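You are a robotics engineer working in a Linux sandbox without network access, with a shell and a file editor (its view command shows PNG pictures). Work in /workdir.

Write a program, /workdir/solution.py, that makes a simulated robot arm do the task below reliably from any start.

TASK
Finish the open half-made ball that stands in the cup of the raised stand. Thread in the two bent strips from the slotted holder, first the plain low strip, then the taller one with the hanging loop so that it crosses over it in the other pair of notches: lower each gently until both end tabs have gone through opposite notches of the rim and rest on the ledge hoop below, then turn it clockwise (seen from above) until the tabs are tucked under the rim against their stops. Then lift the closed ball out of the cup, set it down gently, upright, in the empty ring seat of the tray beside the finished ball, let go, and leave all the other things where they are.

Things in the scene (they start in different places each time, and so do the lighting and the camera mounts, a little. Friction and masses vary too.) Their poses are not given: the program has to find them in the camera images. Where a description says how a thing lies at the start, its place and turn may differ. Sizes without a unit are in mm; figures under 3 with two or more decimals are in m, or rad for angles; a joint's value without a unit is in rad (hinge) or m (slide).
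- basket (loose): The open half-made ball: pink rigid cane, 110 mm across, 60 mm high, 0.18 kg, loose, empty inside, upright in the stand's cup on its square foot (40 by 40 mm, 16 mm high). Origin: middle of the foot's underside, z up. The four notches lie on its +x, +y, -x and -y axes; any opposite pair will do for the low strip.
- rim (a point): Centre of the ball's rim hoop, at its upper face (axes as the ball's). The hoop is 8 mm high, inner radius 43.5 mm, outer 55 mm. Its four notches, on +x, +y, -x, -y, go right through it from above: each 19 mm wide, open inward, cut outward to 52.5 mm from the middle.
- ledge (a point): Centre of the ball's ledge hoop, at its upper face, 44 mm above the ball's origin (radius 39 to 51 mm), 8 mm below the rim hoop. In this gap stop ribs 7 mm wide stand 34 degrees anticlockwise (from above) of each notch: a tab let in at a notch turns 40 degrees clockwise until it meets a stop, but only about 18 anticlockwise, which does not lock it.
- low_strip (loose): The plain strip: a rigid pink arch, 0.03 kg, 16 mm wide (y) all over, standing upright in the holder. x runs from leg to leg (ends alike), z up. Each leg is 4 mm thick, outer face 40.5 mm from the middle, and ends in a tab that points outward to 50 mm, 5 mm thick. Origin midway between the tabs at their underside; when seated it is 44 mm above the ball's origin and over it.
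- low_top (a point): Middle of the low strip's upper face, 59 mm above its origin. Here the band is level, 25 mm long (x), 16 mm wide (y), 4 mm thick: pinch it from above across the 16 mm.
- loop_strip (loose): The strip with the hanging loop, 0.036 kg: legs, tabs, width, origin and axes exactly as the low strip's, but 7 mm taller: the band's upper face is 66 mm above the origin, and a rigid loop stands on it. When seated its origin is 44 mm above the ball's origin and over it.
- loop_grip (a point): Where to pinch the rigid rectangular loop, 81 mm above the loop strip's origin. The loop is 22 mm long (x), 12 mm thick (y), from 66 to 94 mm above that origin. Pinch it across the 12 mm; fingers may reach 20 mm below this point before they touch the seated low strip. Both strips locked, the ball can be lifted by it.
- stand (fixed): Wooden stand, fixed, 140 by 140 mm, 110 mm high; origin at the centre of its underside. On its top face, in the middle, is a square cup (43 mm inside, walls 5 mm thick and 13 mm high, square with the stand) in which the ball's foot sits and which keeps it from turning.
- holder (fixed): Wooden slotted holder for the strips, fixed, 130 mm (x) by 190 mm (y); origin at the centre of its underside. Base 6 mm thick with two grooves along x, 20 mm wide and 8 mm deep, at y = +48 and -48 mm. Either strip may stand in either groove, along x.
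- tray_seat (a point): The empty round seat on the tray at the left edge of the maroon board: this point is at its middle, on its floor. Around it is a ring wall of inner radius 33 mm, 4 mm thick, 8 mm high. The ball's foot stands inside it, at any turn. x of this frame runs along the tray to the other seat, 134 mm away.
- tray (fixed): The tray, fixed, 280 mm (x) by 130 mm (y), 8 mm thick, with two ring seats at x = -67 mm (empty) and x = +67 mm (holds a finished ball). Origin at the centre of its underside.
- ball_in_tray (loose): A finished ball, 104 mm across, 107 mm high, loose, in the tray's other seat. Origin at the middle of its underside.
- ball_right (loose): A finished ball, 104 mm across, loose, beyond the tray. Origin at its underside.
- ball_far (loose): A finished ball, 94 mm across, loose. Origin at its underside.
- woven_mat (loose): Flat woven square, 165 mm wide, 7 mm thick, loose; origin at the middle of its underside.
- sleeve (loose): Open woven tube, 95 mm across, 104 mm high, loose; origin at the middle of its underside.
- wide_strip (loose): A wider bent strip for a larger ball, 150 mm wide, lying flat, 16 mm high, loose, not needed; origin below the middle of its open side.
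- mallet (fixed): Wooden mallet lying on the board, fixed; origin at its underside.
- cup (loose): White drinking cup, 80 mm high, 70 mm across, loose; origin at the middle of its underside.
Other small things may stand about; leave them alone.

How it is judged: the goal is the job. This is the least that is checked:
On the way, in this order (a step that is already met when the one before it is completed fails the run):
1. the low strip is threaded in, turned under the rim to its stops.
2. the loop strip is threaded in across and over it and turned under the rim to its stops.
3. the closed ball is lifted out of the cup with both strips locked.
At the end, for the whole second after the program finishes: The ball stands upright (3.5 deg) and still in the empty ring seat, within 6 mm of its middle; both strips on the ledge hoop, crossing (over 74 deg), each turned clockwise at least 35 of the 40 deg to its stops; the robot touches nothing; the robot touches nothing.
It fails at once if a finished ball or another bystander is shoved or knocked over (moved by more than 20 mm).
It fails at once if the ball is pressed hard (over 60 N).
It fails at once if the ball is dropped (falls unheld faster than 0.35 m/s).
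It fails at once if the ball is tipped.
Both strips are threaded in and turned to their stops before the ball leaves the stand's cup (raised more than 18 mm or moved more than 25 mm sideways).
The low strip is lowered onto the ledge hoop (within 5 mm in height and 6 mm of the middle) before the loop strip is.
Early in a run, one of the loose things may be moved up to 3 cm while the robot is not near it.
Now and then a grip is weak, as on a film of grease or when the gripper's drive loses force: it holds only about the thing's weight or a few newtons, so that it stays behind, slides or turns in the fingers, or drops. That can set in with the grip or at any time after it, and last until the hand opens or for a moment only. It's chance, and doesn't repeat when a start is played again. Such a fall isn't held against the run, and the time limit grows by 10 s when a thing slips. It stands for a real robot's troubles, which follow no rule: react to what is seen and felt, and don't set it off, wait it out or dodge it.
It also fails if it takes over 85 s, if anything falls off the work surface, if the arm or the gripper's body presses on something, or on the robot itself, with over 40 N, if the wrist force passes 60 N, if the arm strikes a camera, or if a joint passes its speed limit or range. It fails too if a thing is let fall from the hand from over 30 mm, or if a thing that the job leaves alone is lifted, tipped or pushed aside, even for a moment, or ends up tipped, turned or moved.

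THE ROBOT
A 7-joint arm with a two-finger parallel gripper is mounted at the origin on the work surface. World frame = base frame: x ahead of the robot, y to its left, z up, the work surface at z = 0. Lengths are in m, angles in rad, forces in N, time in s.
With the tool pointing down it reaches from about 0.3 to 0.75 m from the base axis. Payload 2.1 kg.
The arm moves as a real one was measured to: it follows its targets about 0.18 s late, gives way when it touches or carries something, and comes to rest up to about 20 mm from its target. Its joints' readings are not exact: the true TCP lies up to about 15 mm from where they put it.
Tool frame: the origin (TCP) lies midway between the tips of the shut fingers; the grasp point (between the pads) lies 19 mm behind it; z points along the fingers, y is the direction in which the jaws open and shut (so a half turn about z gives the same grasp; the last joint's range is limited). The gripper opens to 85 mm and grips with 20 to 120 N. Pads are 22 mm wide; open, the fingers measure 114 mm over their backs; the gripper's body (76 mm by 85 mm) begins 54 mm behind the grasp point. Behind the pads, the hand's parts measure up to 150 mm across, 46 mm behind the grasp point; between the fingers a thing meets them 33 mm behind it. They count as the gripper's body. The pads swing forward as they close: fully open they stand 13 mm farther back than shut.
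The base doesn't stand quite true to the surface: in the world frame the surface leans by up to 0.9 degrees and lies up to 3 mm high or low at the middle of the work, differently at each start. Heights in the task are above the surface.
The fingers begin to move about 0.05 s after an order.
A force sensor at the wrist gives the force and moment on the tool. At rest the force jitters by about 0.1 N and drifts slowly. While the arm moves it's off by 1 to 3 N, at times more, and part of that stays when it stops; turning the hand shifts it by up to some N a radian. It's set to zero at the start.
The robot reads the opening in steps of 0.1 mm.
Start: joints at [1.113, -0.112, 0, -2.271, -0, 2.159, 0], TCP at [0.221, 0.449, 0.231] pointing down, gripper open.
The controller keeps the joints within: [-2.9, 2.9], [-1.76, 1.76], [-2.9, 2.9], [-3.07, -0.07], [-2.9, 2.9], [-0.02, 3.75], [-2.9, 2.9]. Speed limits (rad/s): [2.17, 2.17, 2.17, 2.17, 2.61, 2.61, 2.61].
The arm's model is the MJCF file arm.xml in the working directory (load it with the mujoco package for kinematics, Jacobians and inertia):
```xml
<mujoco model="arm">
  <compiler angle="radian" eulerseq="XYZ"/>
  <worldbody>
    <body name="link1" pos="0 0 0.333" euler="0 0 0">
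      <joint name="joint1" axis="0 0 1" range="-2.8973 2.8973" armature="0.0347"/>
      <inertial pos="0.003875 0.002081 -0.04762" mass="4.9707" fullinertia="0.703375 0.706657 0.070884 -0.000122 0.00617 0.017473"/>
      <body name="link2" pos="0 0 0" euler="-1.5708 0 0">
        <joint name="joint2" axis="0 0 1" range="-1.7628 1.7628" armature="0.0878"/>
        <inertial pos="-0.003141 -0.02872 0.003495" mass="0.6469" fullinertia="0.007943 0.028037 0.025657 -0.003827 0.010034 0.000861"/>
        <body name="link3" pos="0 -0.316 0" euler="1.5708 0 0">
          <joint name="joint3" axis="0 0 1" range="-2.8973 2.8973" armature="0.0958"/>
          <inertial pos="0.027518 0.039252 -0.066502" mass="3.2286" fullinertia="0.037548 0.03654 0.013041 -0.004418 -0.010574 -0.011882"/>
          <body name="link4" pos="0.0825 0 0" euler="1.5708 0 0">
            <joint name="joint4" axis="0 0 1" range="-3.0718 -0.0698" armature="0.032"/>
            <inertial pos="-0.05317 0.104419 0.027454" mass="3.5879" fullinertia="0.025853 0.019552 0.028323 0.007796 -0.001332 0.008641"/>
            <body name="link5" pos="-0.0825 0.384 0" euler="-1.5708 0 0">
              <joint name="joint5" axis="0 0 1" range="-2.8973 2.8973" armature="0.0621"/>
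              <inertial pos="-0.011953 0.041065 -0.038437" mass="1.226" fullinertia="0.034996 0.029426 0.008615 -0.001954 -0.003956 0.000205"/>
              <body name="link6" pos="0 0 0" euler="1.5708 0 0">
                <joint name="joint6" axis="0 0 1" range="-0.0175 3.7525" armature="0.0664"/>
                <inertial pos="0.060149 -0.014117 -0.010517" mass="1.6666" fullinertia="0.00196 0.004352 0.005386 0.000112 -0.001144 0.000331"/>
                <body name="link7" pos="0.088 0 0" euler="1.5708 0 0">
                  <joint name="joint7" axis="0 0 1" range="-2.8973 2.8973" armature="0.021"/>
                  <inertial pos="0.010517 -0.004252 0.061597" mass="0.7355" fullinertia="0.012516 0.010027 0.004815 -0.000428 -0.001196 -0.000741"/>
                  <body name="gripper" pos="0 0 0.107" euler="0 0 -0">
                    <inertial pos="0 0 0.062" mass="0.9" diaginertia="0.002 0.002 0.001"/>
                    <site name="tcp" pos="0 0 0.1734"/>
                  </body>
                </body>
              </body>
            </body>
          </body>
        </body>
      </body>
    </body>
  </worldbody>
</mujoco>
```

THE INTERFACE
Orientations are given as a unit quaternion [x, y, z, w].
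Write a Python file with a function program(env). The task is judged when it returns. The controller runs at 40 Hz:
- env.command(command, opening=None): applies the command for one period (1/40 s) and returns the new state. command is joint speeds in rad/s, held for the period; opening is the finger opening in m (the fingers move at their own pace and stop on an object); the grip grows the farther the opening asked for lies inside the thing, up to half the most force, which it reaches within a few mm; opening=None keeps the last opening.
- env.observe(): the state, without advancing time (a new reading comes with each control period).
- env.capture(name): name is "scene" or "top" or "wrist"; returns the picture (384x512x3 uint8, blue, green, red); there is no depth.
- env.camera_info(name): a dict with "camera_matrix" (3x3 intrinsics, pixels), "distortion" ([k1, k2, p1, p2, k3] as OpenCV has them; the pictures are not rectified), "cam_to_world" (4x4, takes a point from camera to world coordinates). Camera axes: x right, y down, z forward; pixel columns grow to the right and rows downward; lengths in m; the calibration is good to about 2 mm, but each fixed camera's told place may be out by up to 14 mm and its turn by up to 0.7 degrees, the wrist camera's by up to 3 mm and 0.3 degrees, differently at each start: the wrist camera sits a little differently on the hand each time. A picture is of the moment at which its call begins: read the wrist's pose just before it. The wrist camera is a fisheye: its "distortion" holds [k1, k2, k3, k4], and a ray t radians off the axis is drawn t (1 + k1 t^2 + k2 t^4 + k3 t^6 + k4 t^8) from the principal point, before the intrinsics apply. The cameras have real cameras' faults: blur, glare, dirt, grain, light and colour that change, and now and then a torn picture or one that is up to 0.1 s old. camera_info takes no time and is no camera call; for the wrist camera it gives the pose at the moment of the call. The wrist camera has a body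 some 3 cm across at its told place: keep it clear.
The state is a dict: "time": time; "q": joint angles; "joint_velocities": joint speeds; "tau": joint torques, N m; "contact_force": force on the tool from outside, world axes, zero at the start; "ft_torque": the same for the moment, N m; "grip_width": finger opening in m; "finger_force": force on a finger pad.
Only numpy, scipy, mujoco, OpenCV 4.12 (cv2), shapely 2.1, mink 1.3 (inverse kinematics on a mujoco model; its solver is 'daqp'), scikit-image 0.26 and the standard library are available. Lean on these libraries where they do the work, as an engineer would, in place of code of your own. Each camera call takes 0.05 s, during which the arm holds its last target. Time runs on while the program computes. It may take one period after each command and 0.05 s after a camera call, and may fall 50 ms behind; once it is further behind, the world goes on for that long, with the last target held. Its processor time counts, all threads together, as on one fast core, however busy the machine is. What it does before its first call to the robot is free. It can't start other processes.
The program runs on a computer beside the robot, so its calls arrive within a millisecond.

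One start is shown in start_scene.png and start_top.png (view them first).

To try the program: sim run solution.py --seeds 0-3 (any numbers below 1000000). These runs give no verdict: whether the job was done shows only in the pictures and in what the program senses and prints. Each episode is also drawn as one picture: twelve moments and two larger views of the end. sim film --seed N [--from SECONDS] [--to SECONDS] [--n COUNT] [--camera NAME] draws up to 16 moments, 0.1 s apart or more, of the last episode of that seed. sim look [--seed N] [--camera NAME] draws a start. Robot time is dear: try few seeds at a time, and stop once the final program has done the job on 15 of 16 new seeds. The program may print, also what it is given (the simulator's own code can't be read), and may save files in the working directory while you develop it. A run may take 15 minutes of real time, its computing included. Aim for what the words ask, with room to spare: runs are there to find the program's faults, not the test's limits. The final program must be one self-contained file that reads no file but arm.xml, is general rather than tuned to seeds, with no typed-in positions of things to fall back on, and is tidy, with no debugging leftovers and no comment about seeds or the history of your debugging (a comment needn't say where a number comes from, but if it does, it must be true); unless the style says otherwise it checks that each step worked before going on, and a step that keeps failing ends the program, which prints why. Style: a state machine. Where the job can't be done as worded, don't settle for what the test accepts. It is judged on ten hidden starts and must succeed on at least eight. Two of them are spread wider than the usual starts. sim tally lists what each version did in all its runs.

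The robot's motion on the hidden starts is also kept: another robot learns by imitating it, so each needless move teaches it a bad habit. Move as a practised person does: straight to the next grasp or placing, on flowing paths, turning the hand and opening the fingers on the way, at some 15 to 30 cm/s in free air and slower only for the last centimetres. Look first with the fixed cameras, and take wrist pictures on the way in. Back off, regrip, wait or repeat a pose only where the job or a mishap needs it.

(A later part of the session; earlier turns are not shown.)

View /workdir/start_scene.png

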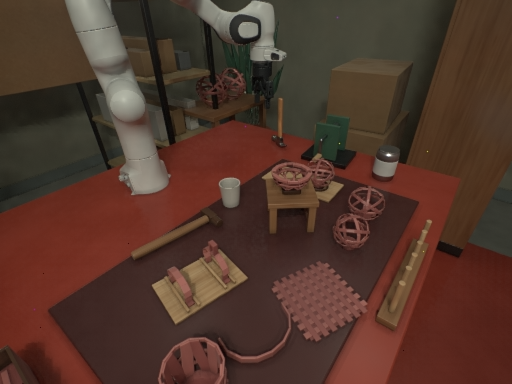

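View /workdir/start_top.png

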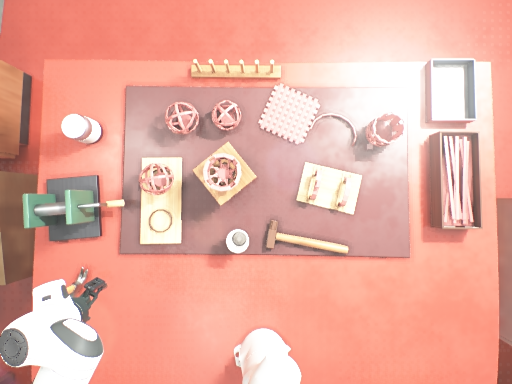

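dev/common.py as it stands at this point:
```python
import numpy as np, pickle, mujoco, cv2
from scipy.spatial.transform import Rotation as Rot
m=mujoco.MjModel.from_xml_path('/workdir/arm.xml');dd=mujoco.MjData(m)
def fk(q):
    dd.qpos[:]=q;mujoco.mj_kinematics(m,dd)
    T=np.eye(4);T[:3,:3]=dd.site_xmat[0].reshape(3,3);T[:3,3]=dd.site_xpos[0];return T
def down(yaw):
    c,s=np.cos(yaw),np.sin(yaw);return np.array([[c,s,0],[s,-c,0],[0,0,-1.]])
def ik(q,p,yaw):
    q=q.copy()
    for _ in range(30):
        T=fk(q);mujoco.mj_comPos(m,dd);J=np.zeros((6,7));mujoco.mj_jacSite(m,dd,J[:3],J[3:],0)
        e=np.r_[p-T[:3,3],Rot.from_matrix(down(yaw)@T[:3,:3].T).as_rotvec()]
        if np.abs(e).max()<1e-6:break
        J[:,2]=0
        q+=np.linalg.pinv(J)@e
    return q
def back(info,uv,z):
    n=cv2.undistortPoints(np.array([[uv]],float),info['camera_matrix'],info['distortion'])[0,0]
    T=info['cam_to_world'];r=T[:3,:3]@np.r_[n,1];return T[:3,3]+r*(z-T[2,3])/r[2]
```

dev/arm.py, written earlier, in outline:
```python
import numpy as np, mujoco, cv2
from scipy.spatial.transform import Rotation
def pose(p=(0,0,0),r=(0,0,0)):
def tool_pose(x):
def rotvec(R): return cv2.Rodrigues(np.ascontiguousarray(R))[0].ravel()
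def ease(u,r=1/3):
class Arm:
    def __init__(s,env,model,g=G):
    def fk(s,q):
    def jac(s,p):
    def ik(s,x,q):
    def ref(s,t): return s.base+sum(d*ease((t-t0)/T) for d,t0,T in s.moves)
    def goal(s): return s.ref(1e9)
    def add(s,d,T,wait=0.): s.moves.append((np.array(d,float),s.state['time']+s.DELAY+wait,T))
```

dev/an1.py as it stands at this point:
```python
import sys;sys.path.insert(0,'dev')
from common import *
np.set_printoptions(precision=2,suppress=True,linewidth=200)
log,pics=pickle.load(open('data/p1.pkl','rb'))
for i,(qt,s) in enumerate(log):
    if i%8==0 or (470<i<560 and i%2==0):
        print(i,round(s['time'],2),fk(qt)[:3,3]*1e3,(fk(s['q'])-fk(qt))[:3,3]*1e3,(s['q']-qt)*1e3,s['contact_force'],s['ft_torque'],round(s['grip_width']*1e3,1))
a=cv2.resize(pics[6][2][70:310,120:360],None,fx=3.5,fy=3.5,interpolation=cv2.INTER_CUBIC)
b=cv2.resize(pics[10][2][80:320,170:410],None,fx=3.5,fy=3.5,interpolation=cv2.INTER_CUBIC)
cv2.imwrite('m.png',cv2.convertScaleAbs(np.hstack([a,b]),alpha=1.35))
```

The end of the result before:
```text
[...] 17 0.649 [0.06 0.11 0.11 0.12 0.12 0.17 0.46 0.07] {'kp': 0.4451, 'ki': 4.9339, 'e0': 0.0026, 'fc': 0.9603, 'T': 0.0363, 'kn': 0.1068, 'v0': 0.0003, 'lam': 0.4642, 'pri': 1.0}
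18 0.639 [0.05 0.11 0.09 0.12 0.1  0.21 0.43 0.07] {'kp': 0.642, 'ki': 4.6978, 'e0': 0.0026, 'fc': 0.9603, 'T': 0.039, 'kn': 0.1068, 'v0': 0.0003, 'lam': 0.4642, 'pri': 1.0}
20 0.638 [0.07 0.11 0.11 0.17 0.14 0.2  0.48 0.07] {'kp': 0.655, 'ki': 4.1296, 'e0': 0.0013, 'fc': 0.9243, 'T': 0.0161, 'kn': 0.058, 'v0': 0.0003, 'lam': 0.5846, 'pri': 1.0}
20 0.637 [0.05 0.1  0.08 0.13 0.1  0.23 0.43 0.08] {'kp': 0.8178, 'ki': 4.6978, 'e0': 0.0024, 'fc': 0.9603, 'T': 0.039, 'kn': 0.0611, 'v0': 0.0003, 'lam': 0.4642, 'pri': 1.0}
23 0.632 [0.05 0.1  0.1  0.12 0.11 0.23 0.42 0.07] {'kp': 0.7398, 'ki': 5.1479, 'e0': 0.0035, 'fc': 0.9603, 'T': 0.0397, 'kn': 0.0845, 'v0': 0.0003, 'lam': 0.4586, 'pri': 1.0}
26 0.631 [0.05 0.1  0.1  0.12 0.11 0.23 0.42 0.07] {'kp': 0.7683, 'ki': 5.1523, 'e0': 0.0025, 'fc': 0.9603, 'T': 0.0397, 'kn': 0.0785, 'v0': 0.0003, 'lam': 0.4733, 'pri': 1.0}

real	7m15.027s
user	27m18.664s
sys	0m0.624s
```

```bash
cd /workdir; sed -i 's/^G=.*/G=dict(kp=.5,ki=4.,e0=.002,fc=.92,T=.05,kn=.15,v0=.0006,lam=.7,pri=1.)/' dev/arm.py
mk(){ cat > dev/probe2.py <<E
$(cat dev/arm.py)
import pickle
def program(env):
    a=Arm(env,mujoco.MjModel.from_xml_path('arm.xml'));pics=[]
    H=np.array([$2]);S=np.array([$3]);H[2]=np.radians(H[2]);S[2]=np.radians(S[2])
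    def go(p,yaw,op=None,tilt=(0,0),T=None):
        d=np.r_[p,tilt,yaw]-a.goal();T=T or max(.7,np.linalg.norm(d[:3])/.2,abs(d[5])/.9);a.add(d,T);t=a.state['time']+T+.35
        while a.state['time']<t:a.step(op)
        st=env.observe();i=env.camera_info('wrist');pics.append((st,i,env.capture('wrist')));a.state=env.observe()
    u=np.array([-np.sin(H[2]),np.cos(H[2])])
    go([S[0],S[1],.27],S[2],.03)
    go([S[0],S[1],.21],S[2])
    go([S[0],S[1],.22],S[2]-.7,tilt=(.06,0))
    go([H[0],H[1],.22],H[2])
    go([*(H[:2]+u*.048),.125],H[2])
    go([*(H[:2]-u*.048),.125],H[2])
    go([*(H[:2]-u*.048),.14],H[2]-1.57)
    pickle.dump((a.log,pics),open('/workdir/data/p2_$1.pkl','wb'))
E
sim run dev/probe2.py --seeds $1; }
mk 3 0.484,-0.308,-10 0.524,0.068,5; mk 4 0.464,-0.328,14 0.628,0.080,40;  mk 7 0.488,-0.192,2 0.580,0.068,-10
cat > dev/an4.py <<'E'
import sys;sys.path.insert(0,'dev')
from common import *
from arm import *
np.set_printoptions(precision=2,suppress=True,linewidth=200)
ims=[]
for sd in (3,4,7):
    log,pics=pickle.load(open(f'data/p2_{sd}.pkl','rb'));ims+=[pics[i][2] for i in (1,4,6)]
    t=np.array([l[1]['time'] for l in log]);Q=np.array([l[1]['q'] for l in log]);V=np.array([l[1]['joint_velocities'] for l in log]);TAU=np.array([l[1]['tau'] for l in log]);A=np.gradient(V,t,axis=0);R=[]
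    for q,v,a,ta in zip(Q,V,A,TAU):
        dd.qpos[:]=q;dd.qvel[:]=v;mujoco.mj_forward(m,dd);r=np.zeros(7);mujoco.mj_mulM(m,dd,r,a);R.append(ta-r-dd.qfrc_bias)
    R=np.array(R)
    for j in range(7):
        mv=np.abs(V[:,j])>.004
        X2=np.c_[np.sign(V[:,j]),V[:,j],np.ones(len(t)),Q[:,j]-Q[:,j].mean()][mv];c2=np.linalg.lstsq(X2,R[mv,j],rcond=None)[0];print(j,mv.sum(),c2,np.std(R[mv,j]-X2@c2).round(2))
    for i,l in enumerate(log):
        if i%9==0 and sd==3:
            A=fk(l[1]['q']);B=tool_pose(l[2]);print(round(l[1]['time'],2),l[2][:3]*1e3,np.r_[A[:3,3]-B[:3,3],rotvec(A[:3,:3]@B[:3,:3].T)]*1e3,l[3],l[1]['contact_force'])
cv2.imwrite('m.png',cv2.convertScaleAbs(np.vstack([np.hstack(ims[i*3:i*3+3]) for i in range(3)]),alpha=1.35))
E
python dev/an4.py
```

View /workdir/m.png

```text
seed 3: ran (13.1 s)
  peaks (forces smoothed over 0.04 s; joint_speed as a share of its limit): {'wrist_N': 2.25, 'joint_speed': 0.52}
seed 3 drawn, picture: /workdir/pics/film_22_3.png
1 run
seed 4: ran (13.72 s)
  peaks (forces smoothed over 0.04 s; joint_speed as a share of its limit): {'wrist_N': 2.29, 'joint_speed': 0.52}
seed 4 drawn, picture: /workdir/pics/film_23_4.png
1 run
seed 7: ran (12.77 s)
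  peaks (forces smoothed over 0.04 s; joint_speed as a share of its limit): {'wrist_N': 2.24, 'joint_speed': 0.57}
seed 7 drawn, picture: /workdir/pics/film_24_7.png
1 run
0 253 [ 0.75  0.2  -0.52  0.49] 0.09
1 335 [ 1.19  0.04 -1.88  0.45] 0.15
2 9 [  -0.47  147.47   -0.28 -382.44] 0.18
3 290 [ 1.01  0.32  0.6  -0.38] 0.09
4 87 [ 0.62  2.75 -0.19  4.11] 0.15
5 317 [ 0.54  0.08 -0.03  0.26] 0.1
6 308 [ 0.5   0.06  0.01 -0.05] 0.03
0.03 [220.82 448.2  228.59] [ 0.   -0.   -0.   -4.88  2.41 -0.01] [-0.26 -0.07  0.18 -0.27 -0.02  1.01  0.09] [ 0.05 -0.02 -0.01]
0.25 [221.75 447.03 228.71] [ 0.47  1.84 -0.86  1.35 -0.66  1.04] [-0.18 -0.17 -0.02 -0.13 -0.16  0.06  0.08] [-0.89  0.63 -0.35]
0.47 [232.66 433.36 230.2 ] [-0.25  0.36 -2.36 -1.05  0.58  0.67] [-0.44 -0.28  0.01 -0.24 -0.02 -0.04  0.08] [-0.77 -0.56 -0.37]
0.7 [260.6  398.31 234.02] [-0.22 -0.56  0.15  0.57 -0.3  -0.04] [-0.62 -0.17  0.02 -0.13 -0.02 -0.06  0.05] [-0.06  1.03  0.13]
0.93 [300.64 348.1  239.49] [-0.36  0.05 -0.21  0.5  -0.31  0.06] [-0.65 -0.09 -0.01 -0.01  0.02 -0.09 -0.05] [-0.2   0.03 -0.43]
1.15 [342.58 295.51 245.22] [-0.54  0.22 -0.82 -0.57  0.81 -0.89] [-0.66  0.07 -0.01  0.14  0.02 -0.08 -0.04] [-0.17  0.49 -0.34]
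1.38 [384.51 242.93 250.95] [-0.79  0.07 -0.36  0.06  0.1   0.31] [-0.63  0.2  -0.01  0.27 -0.06 -0.08  0.01] [-0.44 -0.49  1.  ]
1.6 [426.44 190.34 256.67] [-0.83  0.18  0.07  0.25 -0.33  0.85] [-0.58  0.32 -0.01  0.41  0.03 -0.09  0.04] [-0.62 -1.07  1.66]
1.82 [468.08 138.12 262.36] [-0.48  0.25 -0.17  0.05  0.08  2.12] [-0.4   0.25  0.01  0.35  0.01 -0.09  0.08] [ 0.28 -0.96  0.22]
2.05 [502.42  95.07 267.05] [-0.23 -0.16 -0.08 -0.05  0.53  0.61] [-0.17  0.1   0.    0.15 -0.   -0.03  0.03] [-0.62 -0.74 -0.19]
2.27 [520.33  72.6  269.5 ] [ 0.1  -0.45  0.38  0.03  0.02 -0.15] [-0.02  0.   -0.01 -0.01 -0.03  0.01 -0.02] [ 1.13 -0.6  -0.36]
2.5 [523.99  68.01 270.  ] [ 0.32  0.    0.18  0.03 -0.02  0.05] [ 0.09 -0.22 -0.05 -0.23 -0.04  0.08  0.04] [ 0.14 -0.5  -0.47]
2.73 [524.  68. 270.] [0.31 0.01 0.16 0.03 0.01 0.07] [ 0.    0.    0.   -0.   -0.02  0.01  0.04] [ 0.02 -0.17 -0.37]
3.0 [524.    68.   269.59] [ 0.17 -0.01  0.05 -0.04  0.47  0.07] [-0.05  0.15  0.03 -0.25 -0.04  0.38  0.04] [-0.18 -0.3   0.36]
3.23 [524.    68.   248.36] [0.66 0.05 0.66 0.02 0.06 0.06] [ 0.03  0.13 -0.01 -0.19 -0.02  0.32  0.04] [-0.04 -0.91 -0.14]
3.45 [524.    68.   219.58] [ 0.64  0.05 -0.26 -0.03  0.3   0.07] [ 0.01 -0.09 -0.02  0.    0.06 -0.03 -0.04] [-0.65 -0.02 -1.02]
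3.67 [524.  68. 210.] [-0.   -0.03 -0.46  0.06 -0.42  0.07] [ 0.06  0.12 -0.02  0.17  0.05 -0.05  0.07] [-0.06 -0.24 -0.41]
3.9 [524.  68. 210.] [-0.04 -0.03 -0.05  0.11 -0.76  0.07] [ 0.01  0.14  0.    0.11  0.01  0.01 -0.02] [-0.1  -0.09 -0.06]
4.17 [524.    68.   210.51] [-0.45 -0.13  0.06 -2.02  0.    2.86] [-0.04 -0.   -0.01  0.03  0.22 -0.01  1.64] [ 0.43  0.22 -0.58]
4.4 [524.    68.   214.44] [-0.83  0.87  0.22 -1.89 -0.84  0.94] [-0.05 -0.02 -0.01  0.02  0.15 -0.04  1.19] [ 0.34 -0.27  0.05]
4.62 [524.    68.   218.72] [-0.59  0.25 -0.21 -1.12  0.22  1.36] [ 0.02  0.01 -0.    0.01 -0.01  0.   -0.18] [-0.77 -0.05  0.02]
4.85 [524.  68. 220.] [-0.17  0.28 -0.11 -0.8   0.59 -2.24] [ 0.01  0.22 -0.01  0.23  0.02  0.09 -0.03] [-0.23  0.07 -0.52]
5.08 [524.  68. 220.] [-0.17  0.28 -0.11 -0.81  0.39  1.05] [-0.01  0.04 -0.    0.04 -0.01  0.04  0.03] [-0.09 -0.35 -0.46]
5.35 [523.91  67.19 220.  ] [ 0.05  0.22  0.03 -0.64  0.03  1.24] [-0.2  -0.09 -0.03 -0.1  -0.02 -0.01 -0.33] [ 0.25  0.38 -0.4 ]
5.58 [521.85  47.81 220.  ] [ 0.73  1.04  0.36  2.35 -0.28 -0.6 ] [-0.51 -0.08  0.02 -0.1  -0.09 -0.01 -0.78] [ 0.55  0.78 -0.02]
5.8 [516.21  -5.27 220.  ] [ 0.6   0.38 -0.11  5.5  -0.49 -2.79] [-0.51  0.03  0.01  0.04 -0.08 -0.03 -0.85] [-0.4   0.04 -0.84]
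6.03 [509.09 -72.18 220.  ] [-0.12 -0.69 -0.12  2.51 -0.66 -2.34] [-0.57  0.14  0.03  0.17 -0.07 -0.04 -0.86] [-0.96 -0.77 -0.82]
6.25 [ 501.95 -139.3   220.  ] [-0.64  0.7  -0.11  0.9  -0.4  -0.93] [-0.54  0.24  0.02  0.3  -0.06 -0.05 -0.84] [-0.75  0.87  0.04]
6.47 [ 494.81 -206.42  220.  ] [-0.51  0.2  -0.06  0.68 -0.22 -0.44] [-0.42  0.25  0.    0.34 -0.06 -0.06 -0.73] [-0.17 -0.95  0.03]
6.7 [ 488.16 -268.87  220.  ] [-0.26  0.18 -0.18  0.77  0.22  0.17] [-0.18  0.08  0.01  0.13 -0.03 -0.02 -0.29] [-0.31 -0.02 -0.65]
6.92 [ 484.54 -302.91  220.  ] [-0.47 -0.62  0.22  0.6   0.11 -0.33] [-0.02 -0.   -0.01 -0.02  0.01  0.02  0.01] [-0.03 -1.23 -0.22]
7.15 [ 484. -308.  220.] [ 0.1  -0.3   0.3   0.16 -0.15 -0.53] [-0.01  0.14 -0.03  0.18 -0.01 -0.04  0.16] [ 0.16 -0.27 -0.69]
7.38 [ 484. -308.  220.] [ 0.18 -0.18  0.31  0.18 -0.17 -0.29] [-0.07  0.06  0.03  0.08  0.02  0.   -0.01] [-0.1  -0.28 -0.23]
7.65 [ 484.32 -306.18  216.33] [-0.02 -0.37  0.04  0.68  0.62  0.37] [ 0.18  0.08 -0.05 -0.39  0.    0.54  0.17] [-0.4  -1.57  1.89]
7.88 [ 487.9  -285.88  175.55] [ 1.08 -1.52  0.11  0.   -0.48 -0.62] [ 0.18  0.23 -0.01 -0.28  0.01  0.5   0.17] [-0.17 -1.38  0.79]
8.1 [ 491.72 -264.24  132.06] [ 0.64 -0.08 -0.42  0.21 -0.12 -0.6 ] [-0.01  0.05  0.03  0.04 -0.03 -0.03 -0.  ] [ 0.37  0.69 -2.12]
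8.32 [ 492.34 -260.73  125.  ] [-0.16  0.36 -0.41 -0.2  -0.89 -0.85] [ 0.03 -0.01 -0.03  0.02  0.04 -0.04 -0.01] [-0.14 -0.45 -0.57]
8.6 [ 492.34 -260.73  125.  ] [-0.38  0.48 -0.48  0.22 -0.1  -0.85] [-0.24  0.19 -0.06  0.21  0.06 -0.04 -0.25] [-0.07 -0.35 -0.44]
8.82 [ 489.83 -274.91  125.  ] [-0.86  0.78  0.37  0.05 -0.42 -1.96] [-0.26  0.18  0.04  0.28  0.02 -0.11 -0.29] [-0.64  1.42 -0.62]
9.05 [ 481.86 -320.16  125.  ] [-0.58  0.39  0.7   0.01 -0.47  0.24] [-0.18  0.11  0.02  0.22 -0.01 -0.1  -0.2 ] [ 0.43  0.81 -0.7 ]
9.28 [ 475.81 -354.46  125.  ] [-0.39 -0.71 -0.54  0.89  0.71  0.38] [-0.11  0.12 -0.06  0.07  0.02  0.2  -0.08] [-0.86 -2.3  -0.63]
9.5 [ 475.66 -355.27  125.  ] [ 0.04 -0.99  0.28  0.16 -0.27  0.27] [-0.03  0.18  0.02  0.12 -0.02  0.02 -0.  ] [ 0.07 -0.51  0.09]
9.78 [ 475.66 -355.27  125.  ] [ 0.11 -0.57  0.23  0.3  -0.08 -0.1 ] [-0.02  0.06  0.01  0.23 -0.04 -0.35  0.29] [-0.09 -0.2  -0.03]
10.0 [ 475.66 -355.27  125.5 ] [ 0.28 -0.7   0.37 -0.32 -0.91  0.31] [ 0.02 -0.02 -0.01 -0.01  0.05 -0.03  1.18] [-0.03 -0.35 -0.81]
10.22 [ 475.66 -355.27  127.53] [ 0.01 -0.5   0.22 -0.2  -0.74 -0.61] [ 0.01 -0.02 -0.01  0.01  0.01 -0.03  1.4 ] [ 0.27 -0.61 -0.04]
10.45 [ 475.66 -355.27  130.41] [-0.38 -0.17 -0.06  0.05 -0.41 -2.28] [ 0.02 -0.02 -0.01  0.01  0.01 -0.03  1.34] [-0.88 -0.52 -0.74]
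10.68 [ 475.66 -355.27  133.31] [-0.8   0.2  -0.16  0.29 -0.09 -1.14] [-0.01 -0.01  0.01  0.03 -0.04 -0.04  1.37] [-0.75 -0.41 -1.13]
10.9 [ 475.66 -355.27  136.21] [-0.78  0.23 -0.12  0.54  0.25 -0.72] [-0.02 -0.01  0.01  0.02 -0.02 -0.02  1.19] [-0.68 -0.69 -0.56]
11.12 [ 475.66 -355.27  138.79] [-0.32 -0.1  -0.13  0.53  0.24 -1.64] [ 0.01 -0.   -0.01  0.    0.02 -0.01  0.28] [-0.01  0.31 -1.05]
11.35 [ 475.66 -355.27  139.93] [-0.16 -0.19 -0.14  0.42  0.18 -1.06] [ 0.02 -0.04 -0.01 -0.12  0.02  0.12 -0.1 ] [-0.27 -0.09 -0.29]
11.57 [ 475.66 -355.27  140.  ] [-0.14 -0.2  -0.1   0.35  0.09  0.05] [-0.   -0.1  -0.   -0.09  0.01 -0.03 -0.04] [-0.46 -0.24 -0.51]
0 275 [ 0.82  0.15 -0.23 -0.18] 0.1
1 356 [ 1.19 -0.09 -1.57 -0.47] 0.19
2 3 [  -0.15  158.16   -0.15 4076.74] 0.0
3 325 [ 1.    0.25  0.84 -0.04] 0.13
4 94 [ 0.72  1.74 -0.15  2.44] 0.1
5 342 [ 0.57 -0.07  0.05  0.1 ] 0.05
6 340 [ 0.5   0.06  0.01 -0.05] 0.03
0 244 [ 0.83  0.07 -0.67  0.39] 0.12
1 320 [ 1.15  0.35 -1.78  0.7 ] 0.25
2 5 [ -0.76 153.05  -0.76 345.96] 0.25
3 271 [1.   0.23 0.66 0.15] 0.1
4 76 [ 0.62  2.72 -0.17  4.47] 0.19
5 313 [ 0.58 -0.08  0.01  0.17] 0.03
6 318 [ 0.51  0.05  0.01 -0.05] 0.04
```

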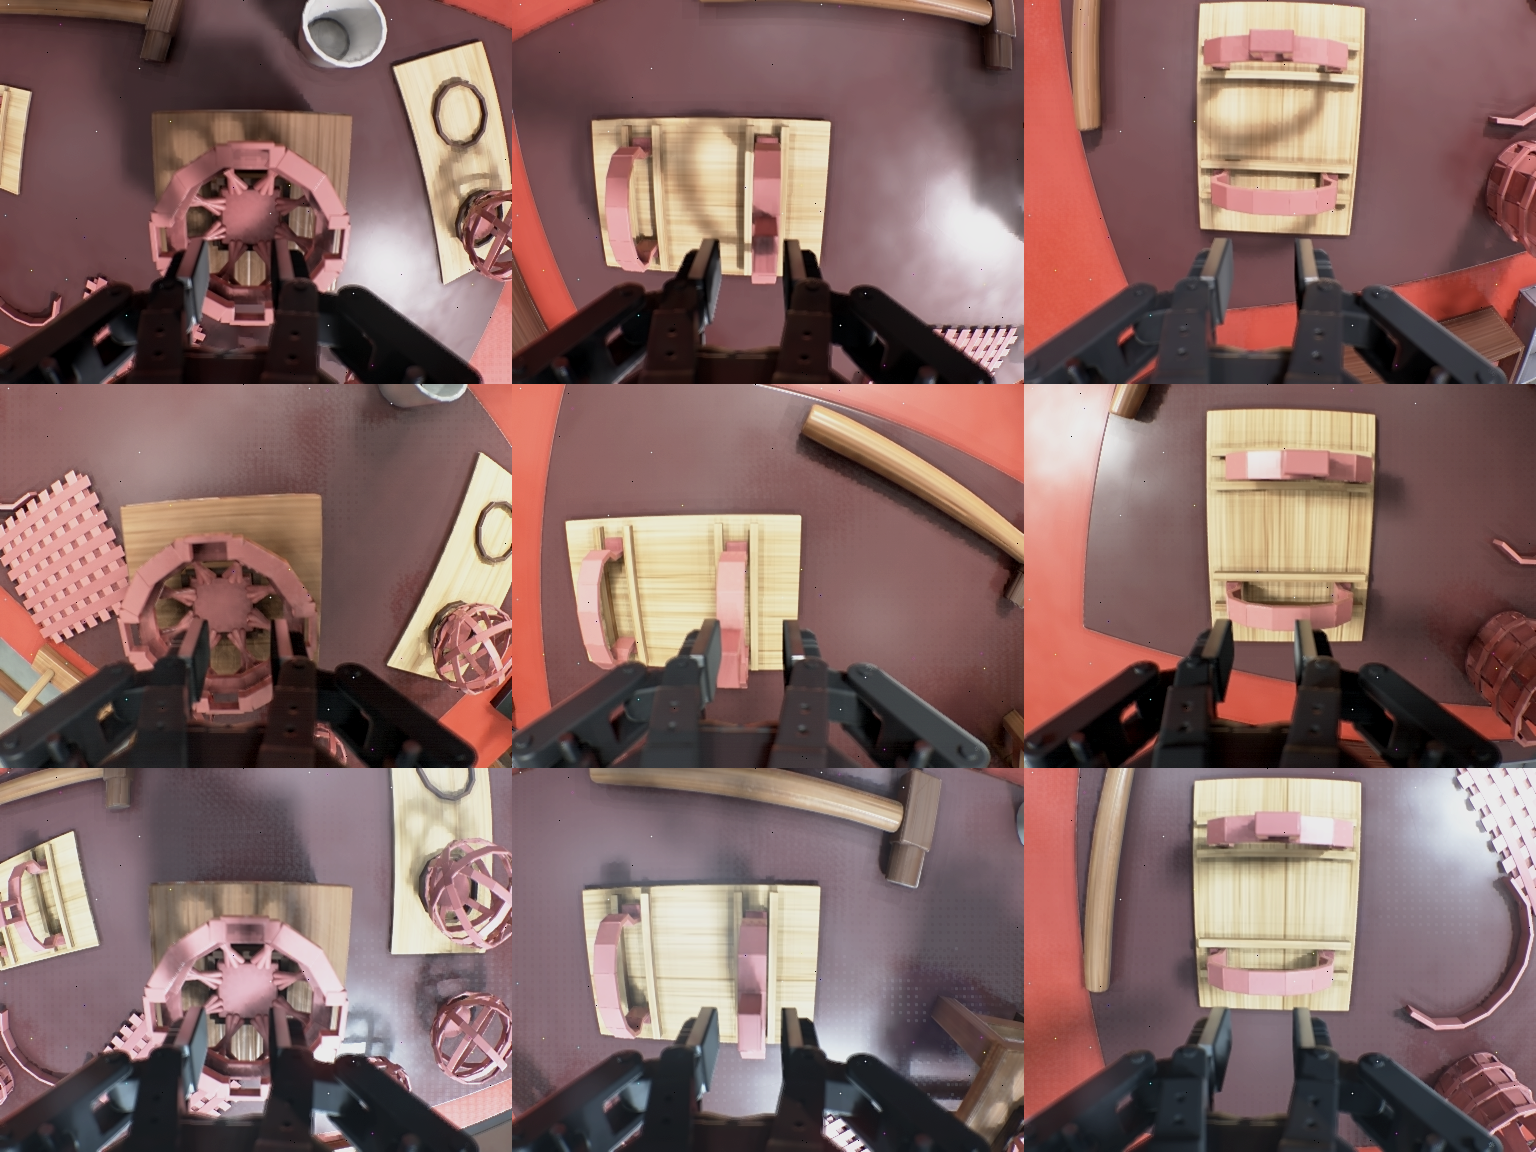

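```bash
cd /workdir; cat > dev/z.py <<'E'
import pickle,cv2,numpy as np
P={s:pickle.load(open(f'data/p2_{s}.pkl','rb'))[1] for s in(3,4,7)}
def c(s,i,x,y,w=200,f=4): return cv2.convertScaleAbs(cv2.resize(P[s][i][2][y:y+w,x:x+w],None,fx=f,fy=f,interpolation=cv2.INTER_CUBIC),alpha=1.4)
cv2.imwrite('m.png',np.vstack([np.hstack([c(7,4,60,100),c(3,5,220,100)]),np.hstack([c(7,6,160,60),c(4,5,170,130)])]))
E
python dev/z.py
```

View /workdir/m.png

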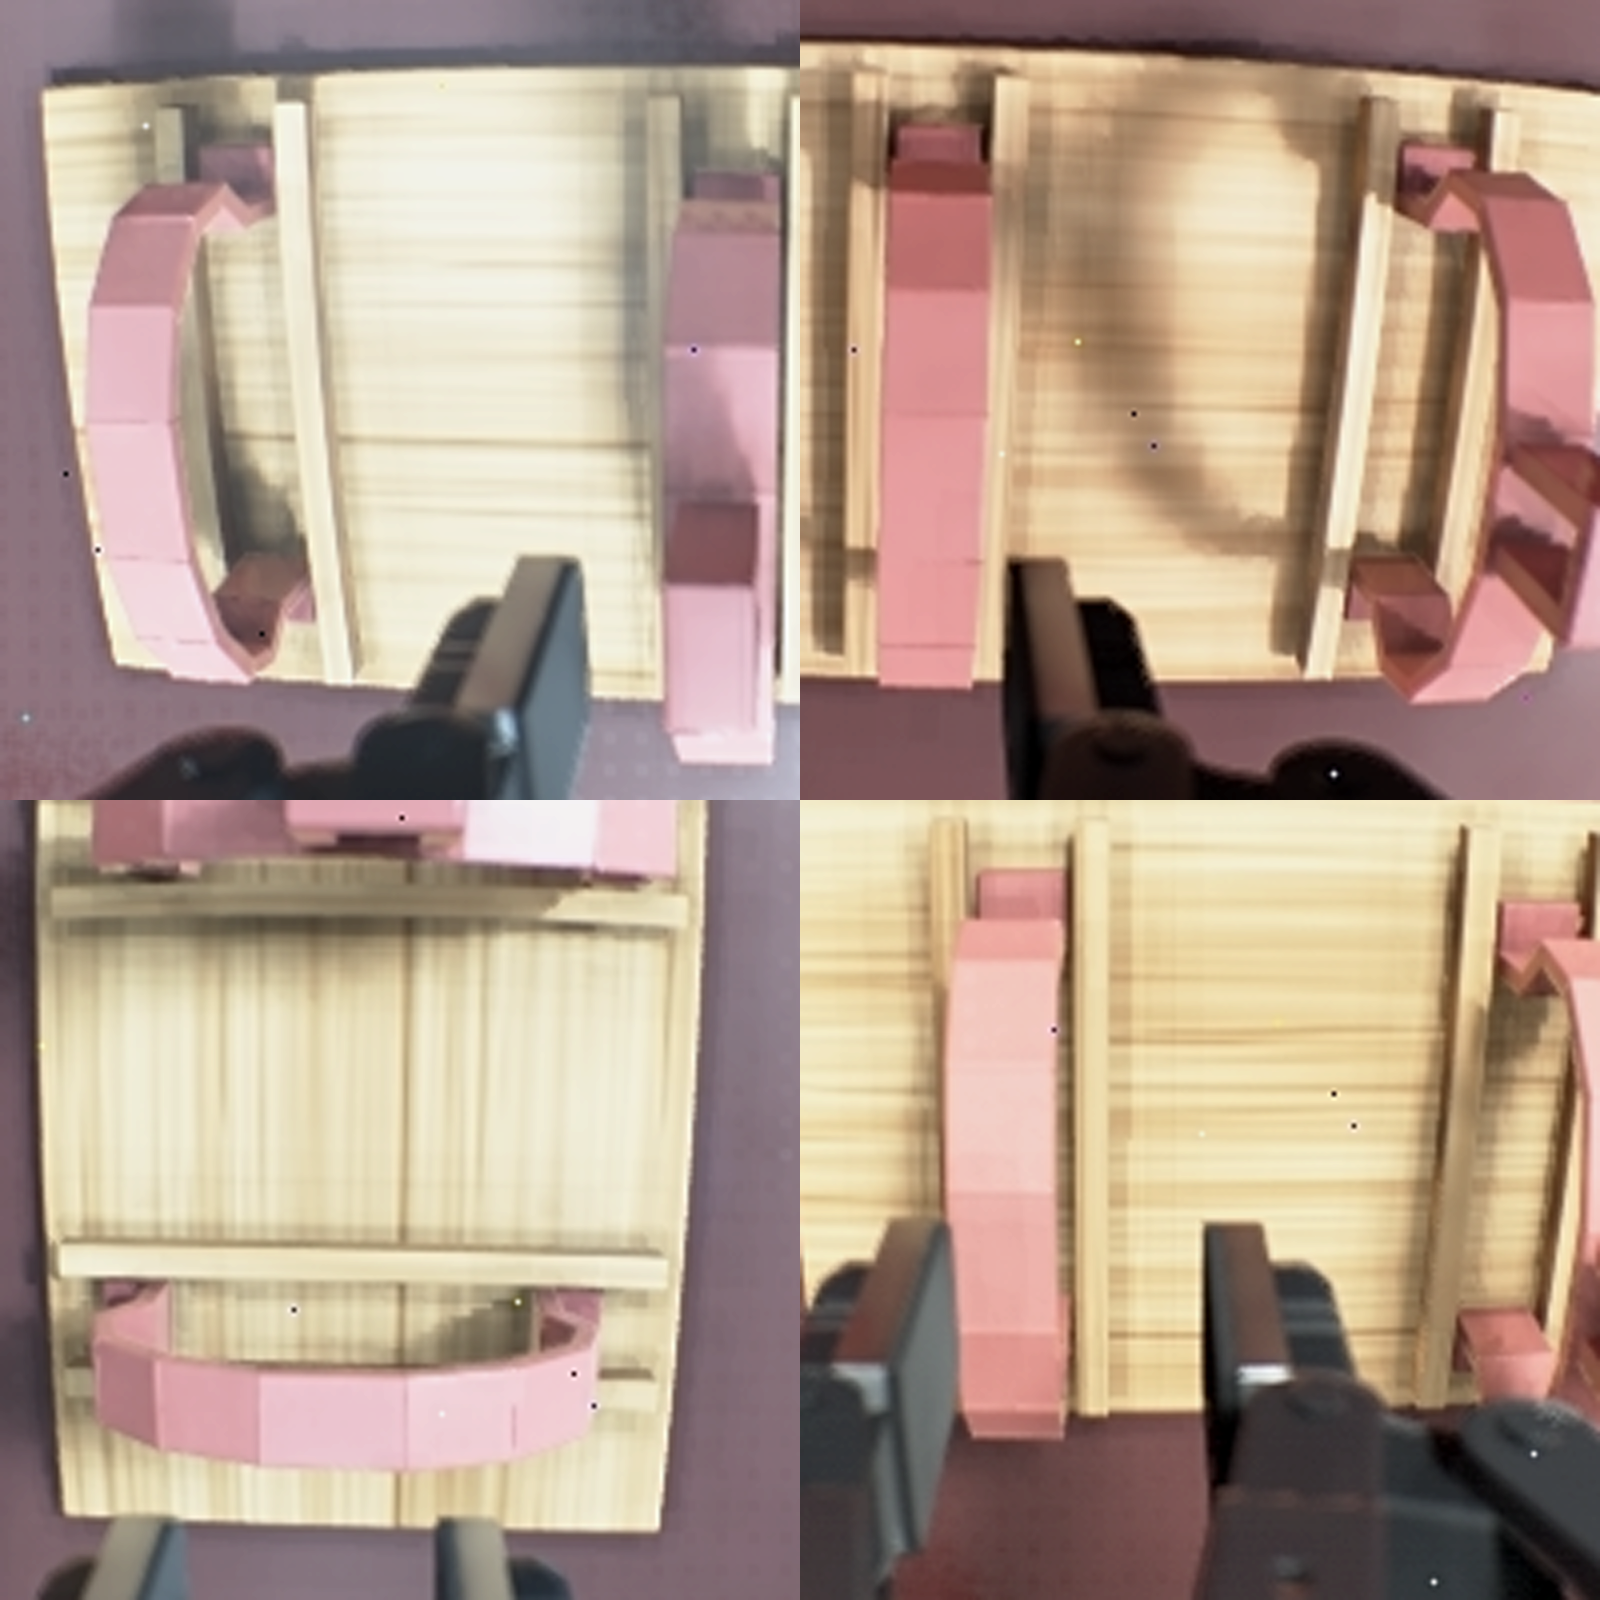

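```bash
cd /workdir; cat > dev/vis.py <<'E'
import numpy as np, cv2, shapely
from shapely import Polygon, Point, LineString, box
from shapely import affinity
from arm import pose, rotvec, FLIP
MM=1e-3
def apply(T,P): return P@T[:3,:3].T+T[:3,3]
def inv(T): return np.linalg.inv(T)
SIDE=pose(r=(np.pi/2,0,0))
class Prism:
    def __init__(s,outline,low,high,frame=np.eye(4),step=3.):
        outline=shapely.orient_polygons(outline.simplify(.01))
        s.frame=frame;s.low=(low+.2)*MM;s.high=(high-.2)*MM
        s.core=affinity.scale(outline.buffer(-.2,join_style='mitre'),MM,MM,origin=(0,0));shapely.prepare(s.core)
        rows=[];up=np.array([0,0,1.])
        def edge(a,b,n1,n2):
            L=np.linalg.norm(b-a)
            if L<3: return
            k=max(1,round(L/step))
            for u in (np.arange(k)+.5)/k: rows.append([(a+(b-a)*u)*MM,(b-a)/L,n1,n2])
        for ring in shapely.get_rings(shapely.get_parts(outline)):
            v=np.array(ring.coords);d=np.diff(v,axis=0);n=np.c_[d[:,1],-d[:,0],0*d[:,0]]/np.hypot(*d.T)[:,None]
            for i in range(len(d)):
                edge(np.r_[v[i],high],np.r_[v[i+1],high],n[i],up)
                edge(np.r_[v[i],low],np.r_[v[i+1],low],n[i],-up)
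                edge(np.r_[v[i],low],np.r_[v[i],high],n[i],n[i-1])
        s.edges=np.array(rows)@frame[:3,:3].T;s.edges[:,0]+=frame[:3,3]
    def hides(s,T,P,eye):
        B=inv(T@s.frame);P=apply(B,P);d=apply(B,eye)-P
        dz=np.where(np.abs(d[:,2])<1e-9,1e-9,d[:,2])
        u=np.sort(np.clip((np.array([s.low,s.high])-P[:,2:])/dz[:,None],0,1),1)
        hit=u[:,1]>u[:,0]
        seg=P[hit,None,:2]+u[hit,:,None]*d[hit,None,:2]
        hit[hit]=shapely.intersects(s.core,shapely.linestrings(seg))
        return hit
class Shape:
    def __init__(s,prisms,keep=None):
        s.prisms=prisms;e=np.vstack([p.edges for p in prisms]);s.edges=e if keep is None else e[keep(e[:,0]/MM)]
class View:
    def __init__(s,img,info,fisheye=True):
        s.raw=img;s.K=np.array(info['camera_matrix']);s.dist=np.array(info['distortion']);s.T=np.array(info['cam_to_world']);s.fisheye=fisheye
        s.img=cv2.GaussianBlur(cv2.medianBlur(img,3).astype(np.float32),(0,0),.6);s.eye=s.T[:3,3]
    def project(s,P):
        c=(P-s.T[:3,3])@s.T[:3,:3]
        x,y,z=c[...,0],c[...,1],c[...,2];k=s.dist
        if s.fisheye:
            r=np.hypot(x,y)+1e-12;t=np.arctan2(r,z);t2=t*t
            g=t*(1+t2*(k[0]+t2*(k[1]+t2*(k[2]+t2*k[3]))))/r
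        else:
            r2=(x*x+y*y)/(z*z);g=(1+r2*(k[0]+r2*(k[1]+r2*k[4])))/z
        return np.stack([s.K[0,0]*g*x+s.K[0,2],s.K[1,1]*g*y+s.K[1,2]],-1)
    def sample(s,uv): return cv2.remap(s.img,uv.astype(np.float32),None,cv2.INTER_LINEAR,borderMode=cv2.BORDER_REPLICATE)
    def normals(s,P,tang):
        uv=s.project(P);t=s.project(P+1e-4*tang)-uv;L=np.linalg.norm(t,axis=1,keepdims=True)+1e-12;t/=L
        return uv,np.c_[t[:,1],-t[:,0]],L[:,0]*10
    def visible(s,shape,T,others=()):
        e=shape.edges;to_eye=apply(inv(T),s.eye)-e[:,0]
        front=np.einsum('nkj,nj->nk',e[:,2:],to_eye)>0
        e=e[front.any(1)];crease=front.all(1)[front.any(1)]
        P=apply(T,e[:,0]);uv,n,L=s.normals(P,e[:,1]@T[:3,:3].T)
        ok=(uv>4).all(1)&(uv<[507,379]).all(1)&(L>.4*np.percentile(L,90))
        for sh,U in [(shape,T),*others]:
            for p in sh.prisms: ok[ok]=~p.hides(U,P[ok],s.eye)
        e,uv,n,crease=e[ok],uv[ok],n[ok],crease[ok]
        d=uv[crease,None]-uv[None,~crease];nc=n[crease]
        near=(np.abs(np.einsum('ijk,ik->ij',d,nc))<2.5)&((d*d).sum(2)<16)&(np.abs(nc@n[~crease].T)>.9)
        keep=np.ones(len(e),bool);keep[crease]=~near.any(1)
        return e[keep,:2]
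    def profiles(s,uv,n,reach):
        off=np.arange(-reach-1,reach+1.1,.5);t=np.c_[-n[:,1],n[:,0]]
        line=uv[:,None]+off[:,None]*n[:,None]
        a,b,c=[s.sample(line+k*t[:,None]) for k in(-1.5,0,1.5)];m=(a+b+c)/3
        across=((m[:,2:]-m[:,:-2])**2).sum(2);along=(((c-a)[:,1:-1]/3)**2).sum(2)
        return off[1:-1],np.sqrt(np.maximum(across-2*along,0))
    def fit(s,shape,T,sigma,others=(),reaches=(6,4,2.5,2),edges=None):
        e=s.visible(shape,T,others) if edges is None else edges
        if len(e)<10: return T,0,np.zeros((6,6))
        W0=np.diag(1/np.array(sigma)**2);x=np.zeros(6);T0=T
        for reach in reaches:
            P=apply(T,e[:,0]);uv,n,_=s.normals(P,e[:,1]@T[:3,:3].T)
            G=np.stack([((s.project(P+1e-5*T[:3,k])-uv)*n).sum(1)*1e5 for k in range(3)],1);J=np.c_[G,np.cross(e[:,0],G)]
            off,g=s.profiles(uv,n,reach);c=g[:,1:-1]
            peak=(c>=g[:,:-2])&(c>g[:,2:])
            k=(peak*np.sqrt(c)*np.exp(-.5*(off[1:-1]/reach*1.3)**2)).argmax(1);i=np.arange(len(k))
            l,m,r=g[i,k],g[i,k+1],g[i,k+2];found=peak[i,k]
            res=off[k+1]+np.clip(.25*(r-l)/np.maximum(2*m-l-r,1e-6),-.25,.25)
            w0=found*m**2/(m**2+4.**2);dx=np.zeros(6)
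            for _ in range(4):
                w=w0/(1+((res-J@dx)/(reach/4))**2);H=J.T*w@J/.8**2
                dx=np.linalg.solve(H+W0,J.T@(w*res)/.8**2-W0@x)
            x+=dx;T=T0@pose(x[:3],x[3:])
        s.last=(e,res-J@dx,w0,w)
        return T,float(np.mean(w0*(np.abs(res-J@dx)<1))),H
    def draw(s,im,e,T,f,col=(0,255,0),o=(0,0)):
        for u in s.project(apply(T,e[:,0])): cv2.circle(im,tuple(np.rint(((u-o+.5)*f-.5)*4).astype(int).tolist()),5,col,-1,cv2.LINE_AA,2)
def rect(w,h,x=0,y=0): return box(x-w/2,y-h/2,x+w/2,y+h/2)
def plane_field(view,T,xs,ys,z):
    X,Y=np.meshgrid(xs,ys);f=view.sample(view.project(apply(T,np.stack([X,Y,np.full_like(X,z)],-1))))
    g=cv2.Sobel(f,-1,1,0)+1j*cv2.Sobel(f,-1,0,1);e=(np.abs(g)**2).sum(2)
    return (g*g).sum(2)/(e+6*np.median(e)+1)
E
cat > dev/m1.py <<'E'
import sys;sys.path.insert(0,'dev')
from vis import *
from common import fk
import pickle,time
np.set_printoptions(precision=2,suppress=True,linewidth=200)
STAND=Shape([Prism(rect(140,140),98,110,step=5)],lambda p:p[:,2]>109.9)
def rim0():
    r=Point(0,0).buffer(55).difference(Point(0,0).buffer(43.5,quad_segs=8)).difference(rect(105,19)).difference(rect(19,105));return r.simplify(.4)
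RIM=Shape([Prism(rim0(),52,60)],lambda p:p[:,2]>59.9)
init={0:(.588,.024,40),3:(0.524,0.068,5),4:(0.628,0.080,40),7:(0.580,0.068,-10)}
out=[]
for sd,i in [(0,6),(3,0),(4,0),(7,0)]:
    pics=pickle.load(open('data/p1.pkl' if sd==0 else f'data/p2_{sd}.pkl','rb'))[1];v=View(pics[i][2],pics[i][1]);x,y,a=init[sd];best=(0,)
    for dx in np.arange(-.03,.031,.006):
      for dy in np.arange(-.03,.031,.006):
        T=pose((x+dx,y+dy,.11),(0,0,np.radians(a)));r=v.fit(RIM,T,[.01]*3+[.01,.01,.1],reaches=(8,6,4,3,2))
        if r[1]>best[0]:best=(r[1],r[0])
    T=best[1];S,q,_=v.fit(STAND,T@pose((0,0,-.11)),[.01]*3+[.01,.01,.1],[(RIM,T)],reaches=(8,6,4,3,2));print(sd,best[0],T[:3,3]*1e3,rotvec(T[:3,:3])*57.3,q,S[:3,3]*1e3,rotvec(S[:3,:3])*57.3)
    g=np.arange(-65,65,1/6)*MM;X,Y=np.meshgrid(g,g);im=cv2.remap(v.raw,v.project(apply(T,np.stack([X,Y,X*0+.06],-1))).astype(np.float32),None,cv2.INTER_CUBIC)
    im=cv2.convertScaleAbs(im,alpha=250/np.percentile(im,99.5))
    for k in range(-60,61,10):
        for l in range(-60,61,10): cv2.circle(im,((k+65)*6,(l+65)*6),2,(255,0,0),-1)
    out.append(im)
cv2.imwrite('m.png',np.vstack([np.hstack(out[:2]),np.hstack(out[2:])]))
E
time python dev/m1.py
```

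View /workdir/m.png

```text
0 0.3674388825893402 [589.68  21.53 105.18] [-0.11 -0.05 38.26] 0.5511739253997803 [587.98  26.46   4.4 ] [ 0.02 -0.38 39.42]
3 0.5458918809890747 [530.52  72.51 129.81] [-0.21 -0.35  4.12] 0.7436718940734863 [534.33  72.04  15.4 ] [-0.08 -0.64  3.64]
4 0.624391496181488 [645.48  75.34 131.51] [-0.47 -0.74 42.35] 0.7841045260429382 [648.05  75.39  17.43] [-0.25 -1.19 42.43]
7 0.35666385293006897 [593.38  62.74 106.48] [-0.19  0.18 -5.35] 0.46831220388412476 [591.59  64.42   5.22] [ -0.14   0.13 -11.31]

real	0m7.813s
user	0m7.423s
sys	0m0.903s
```

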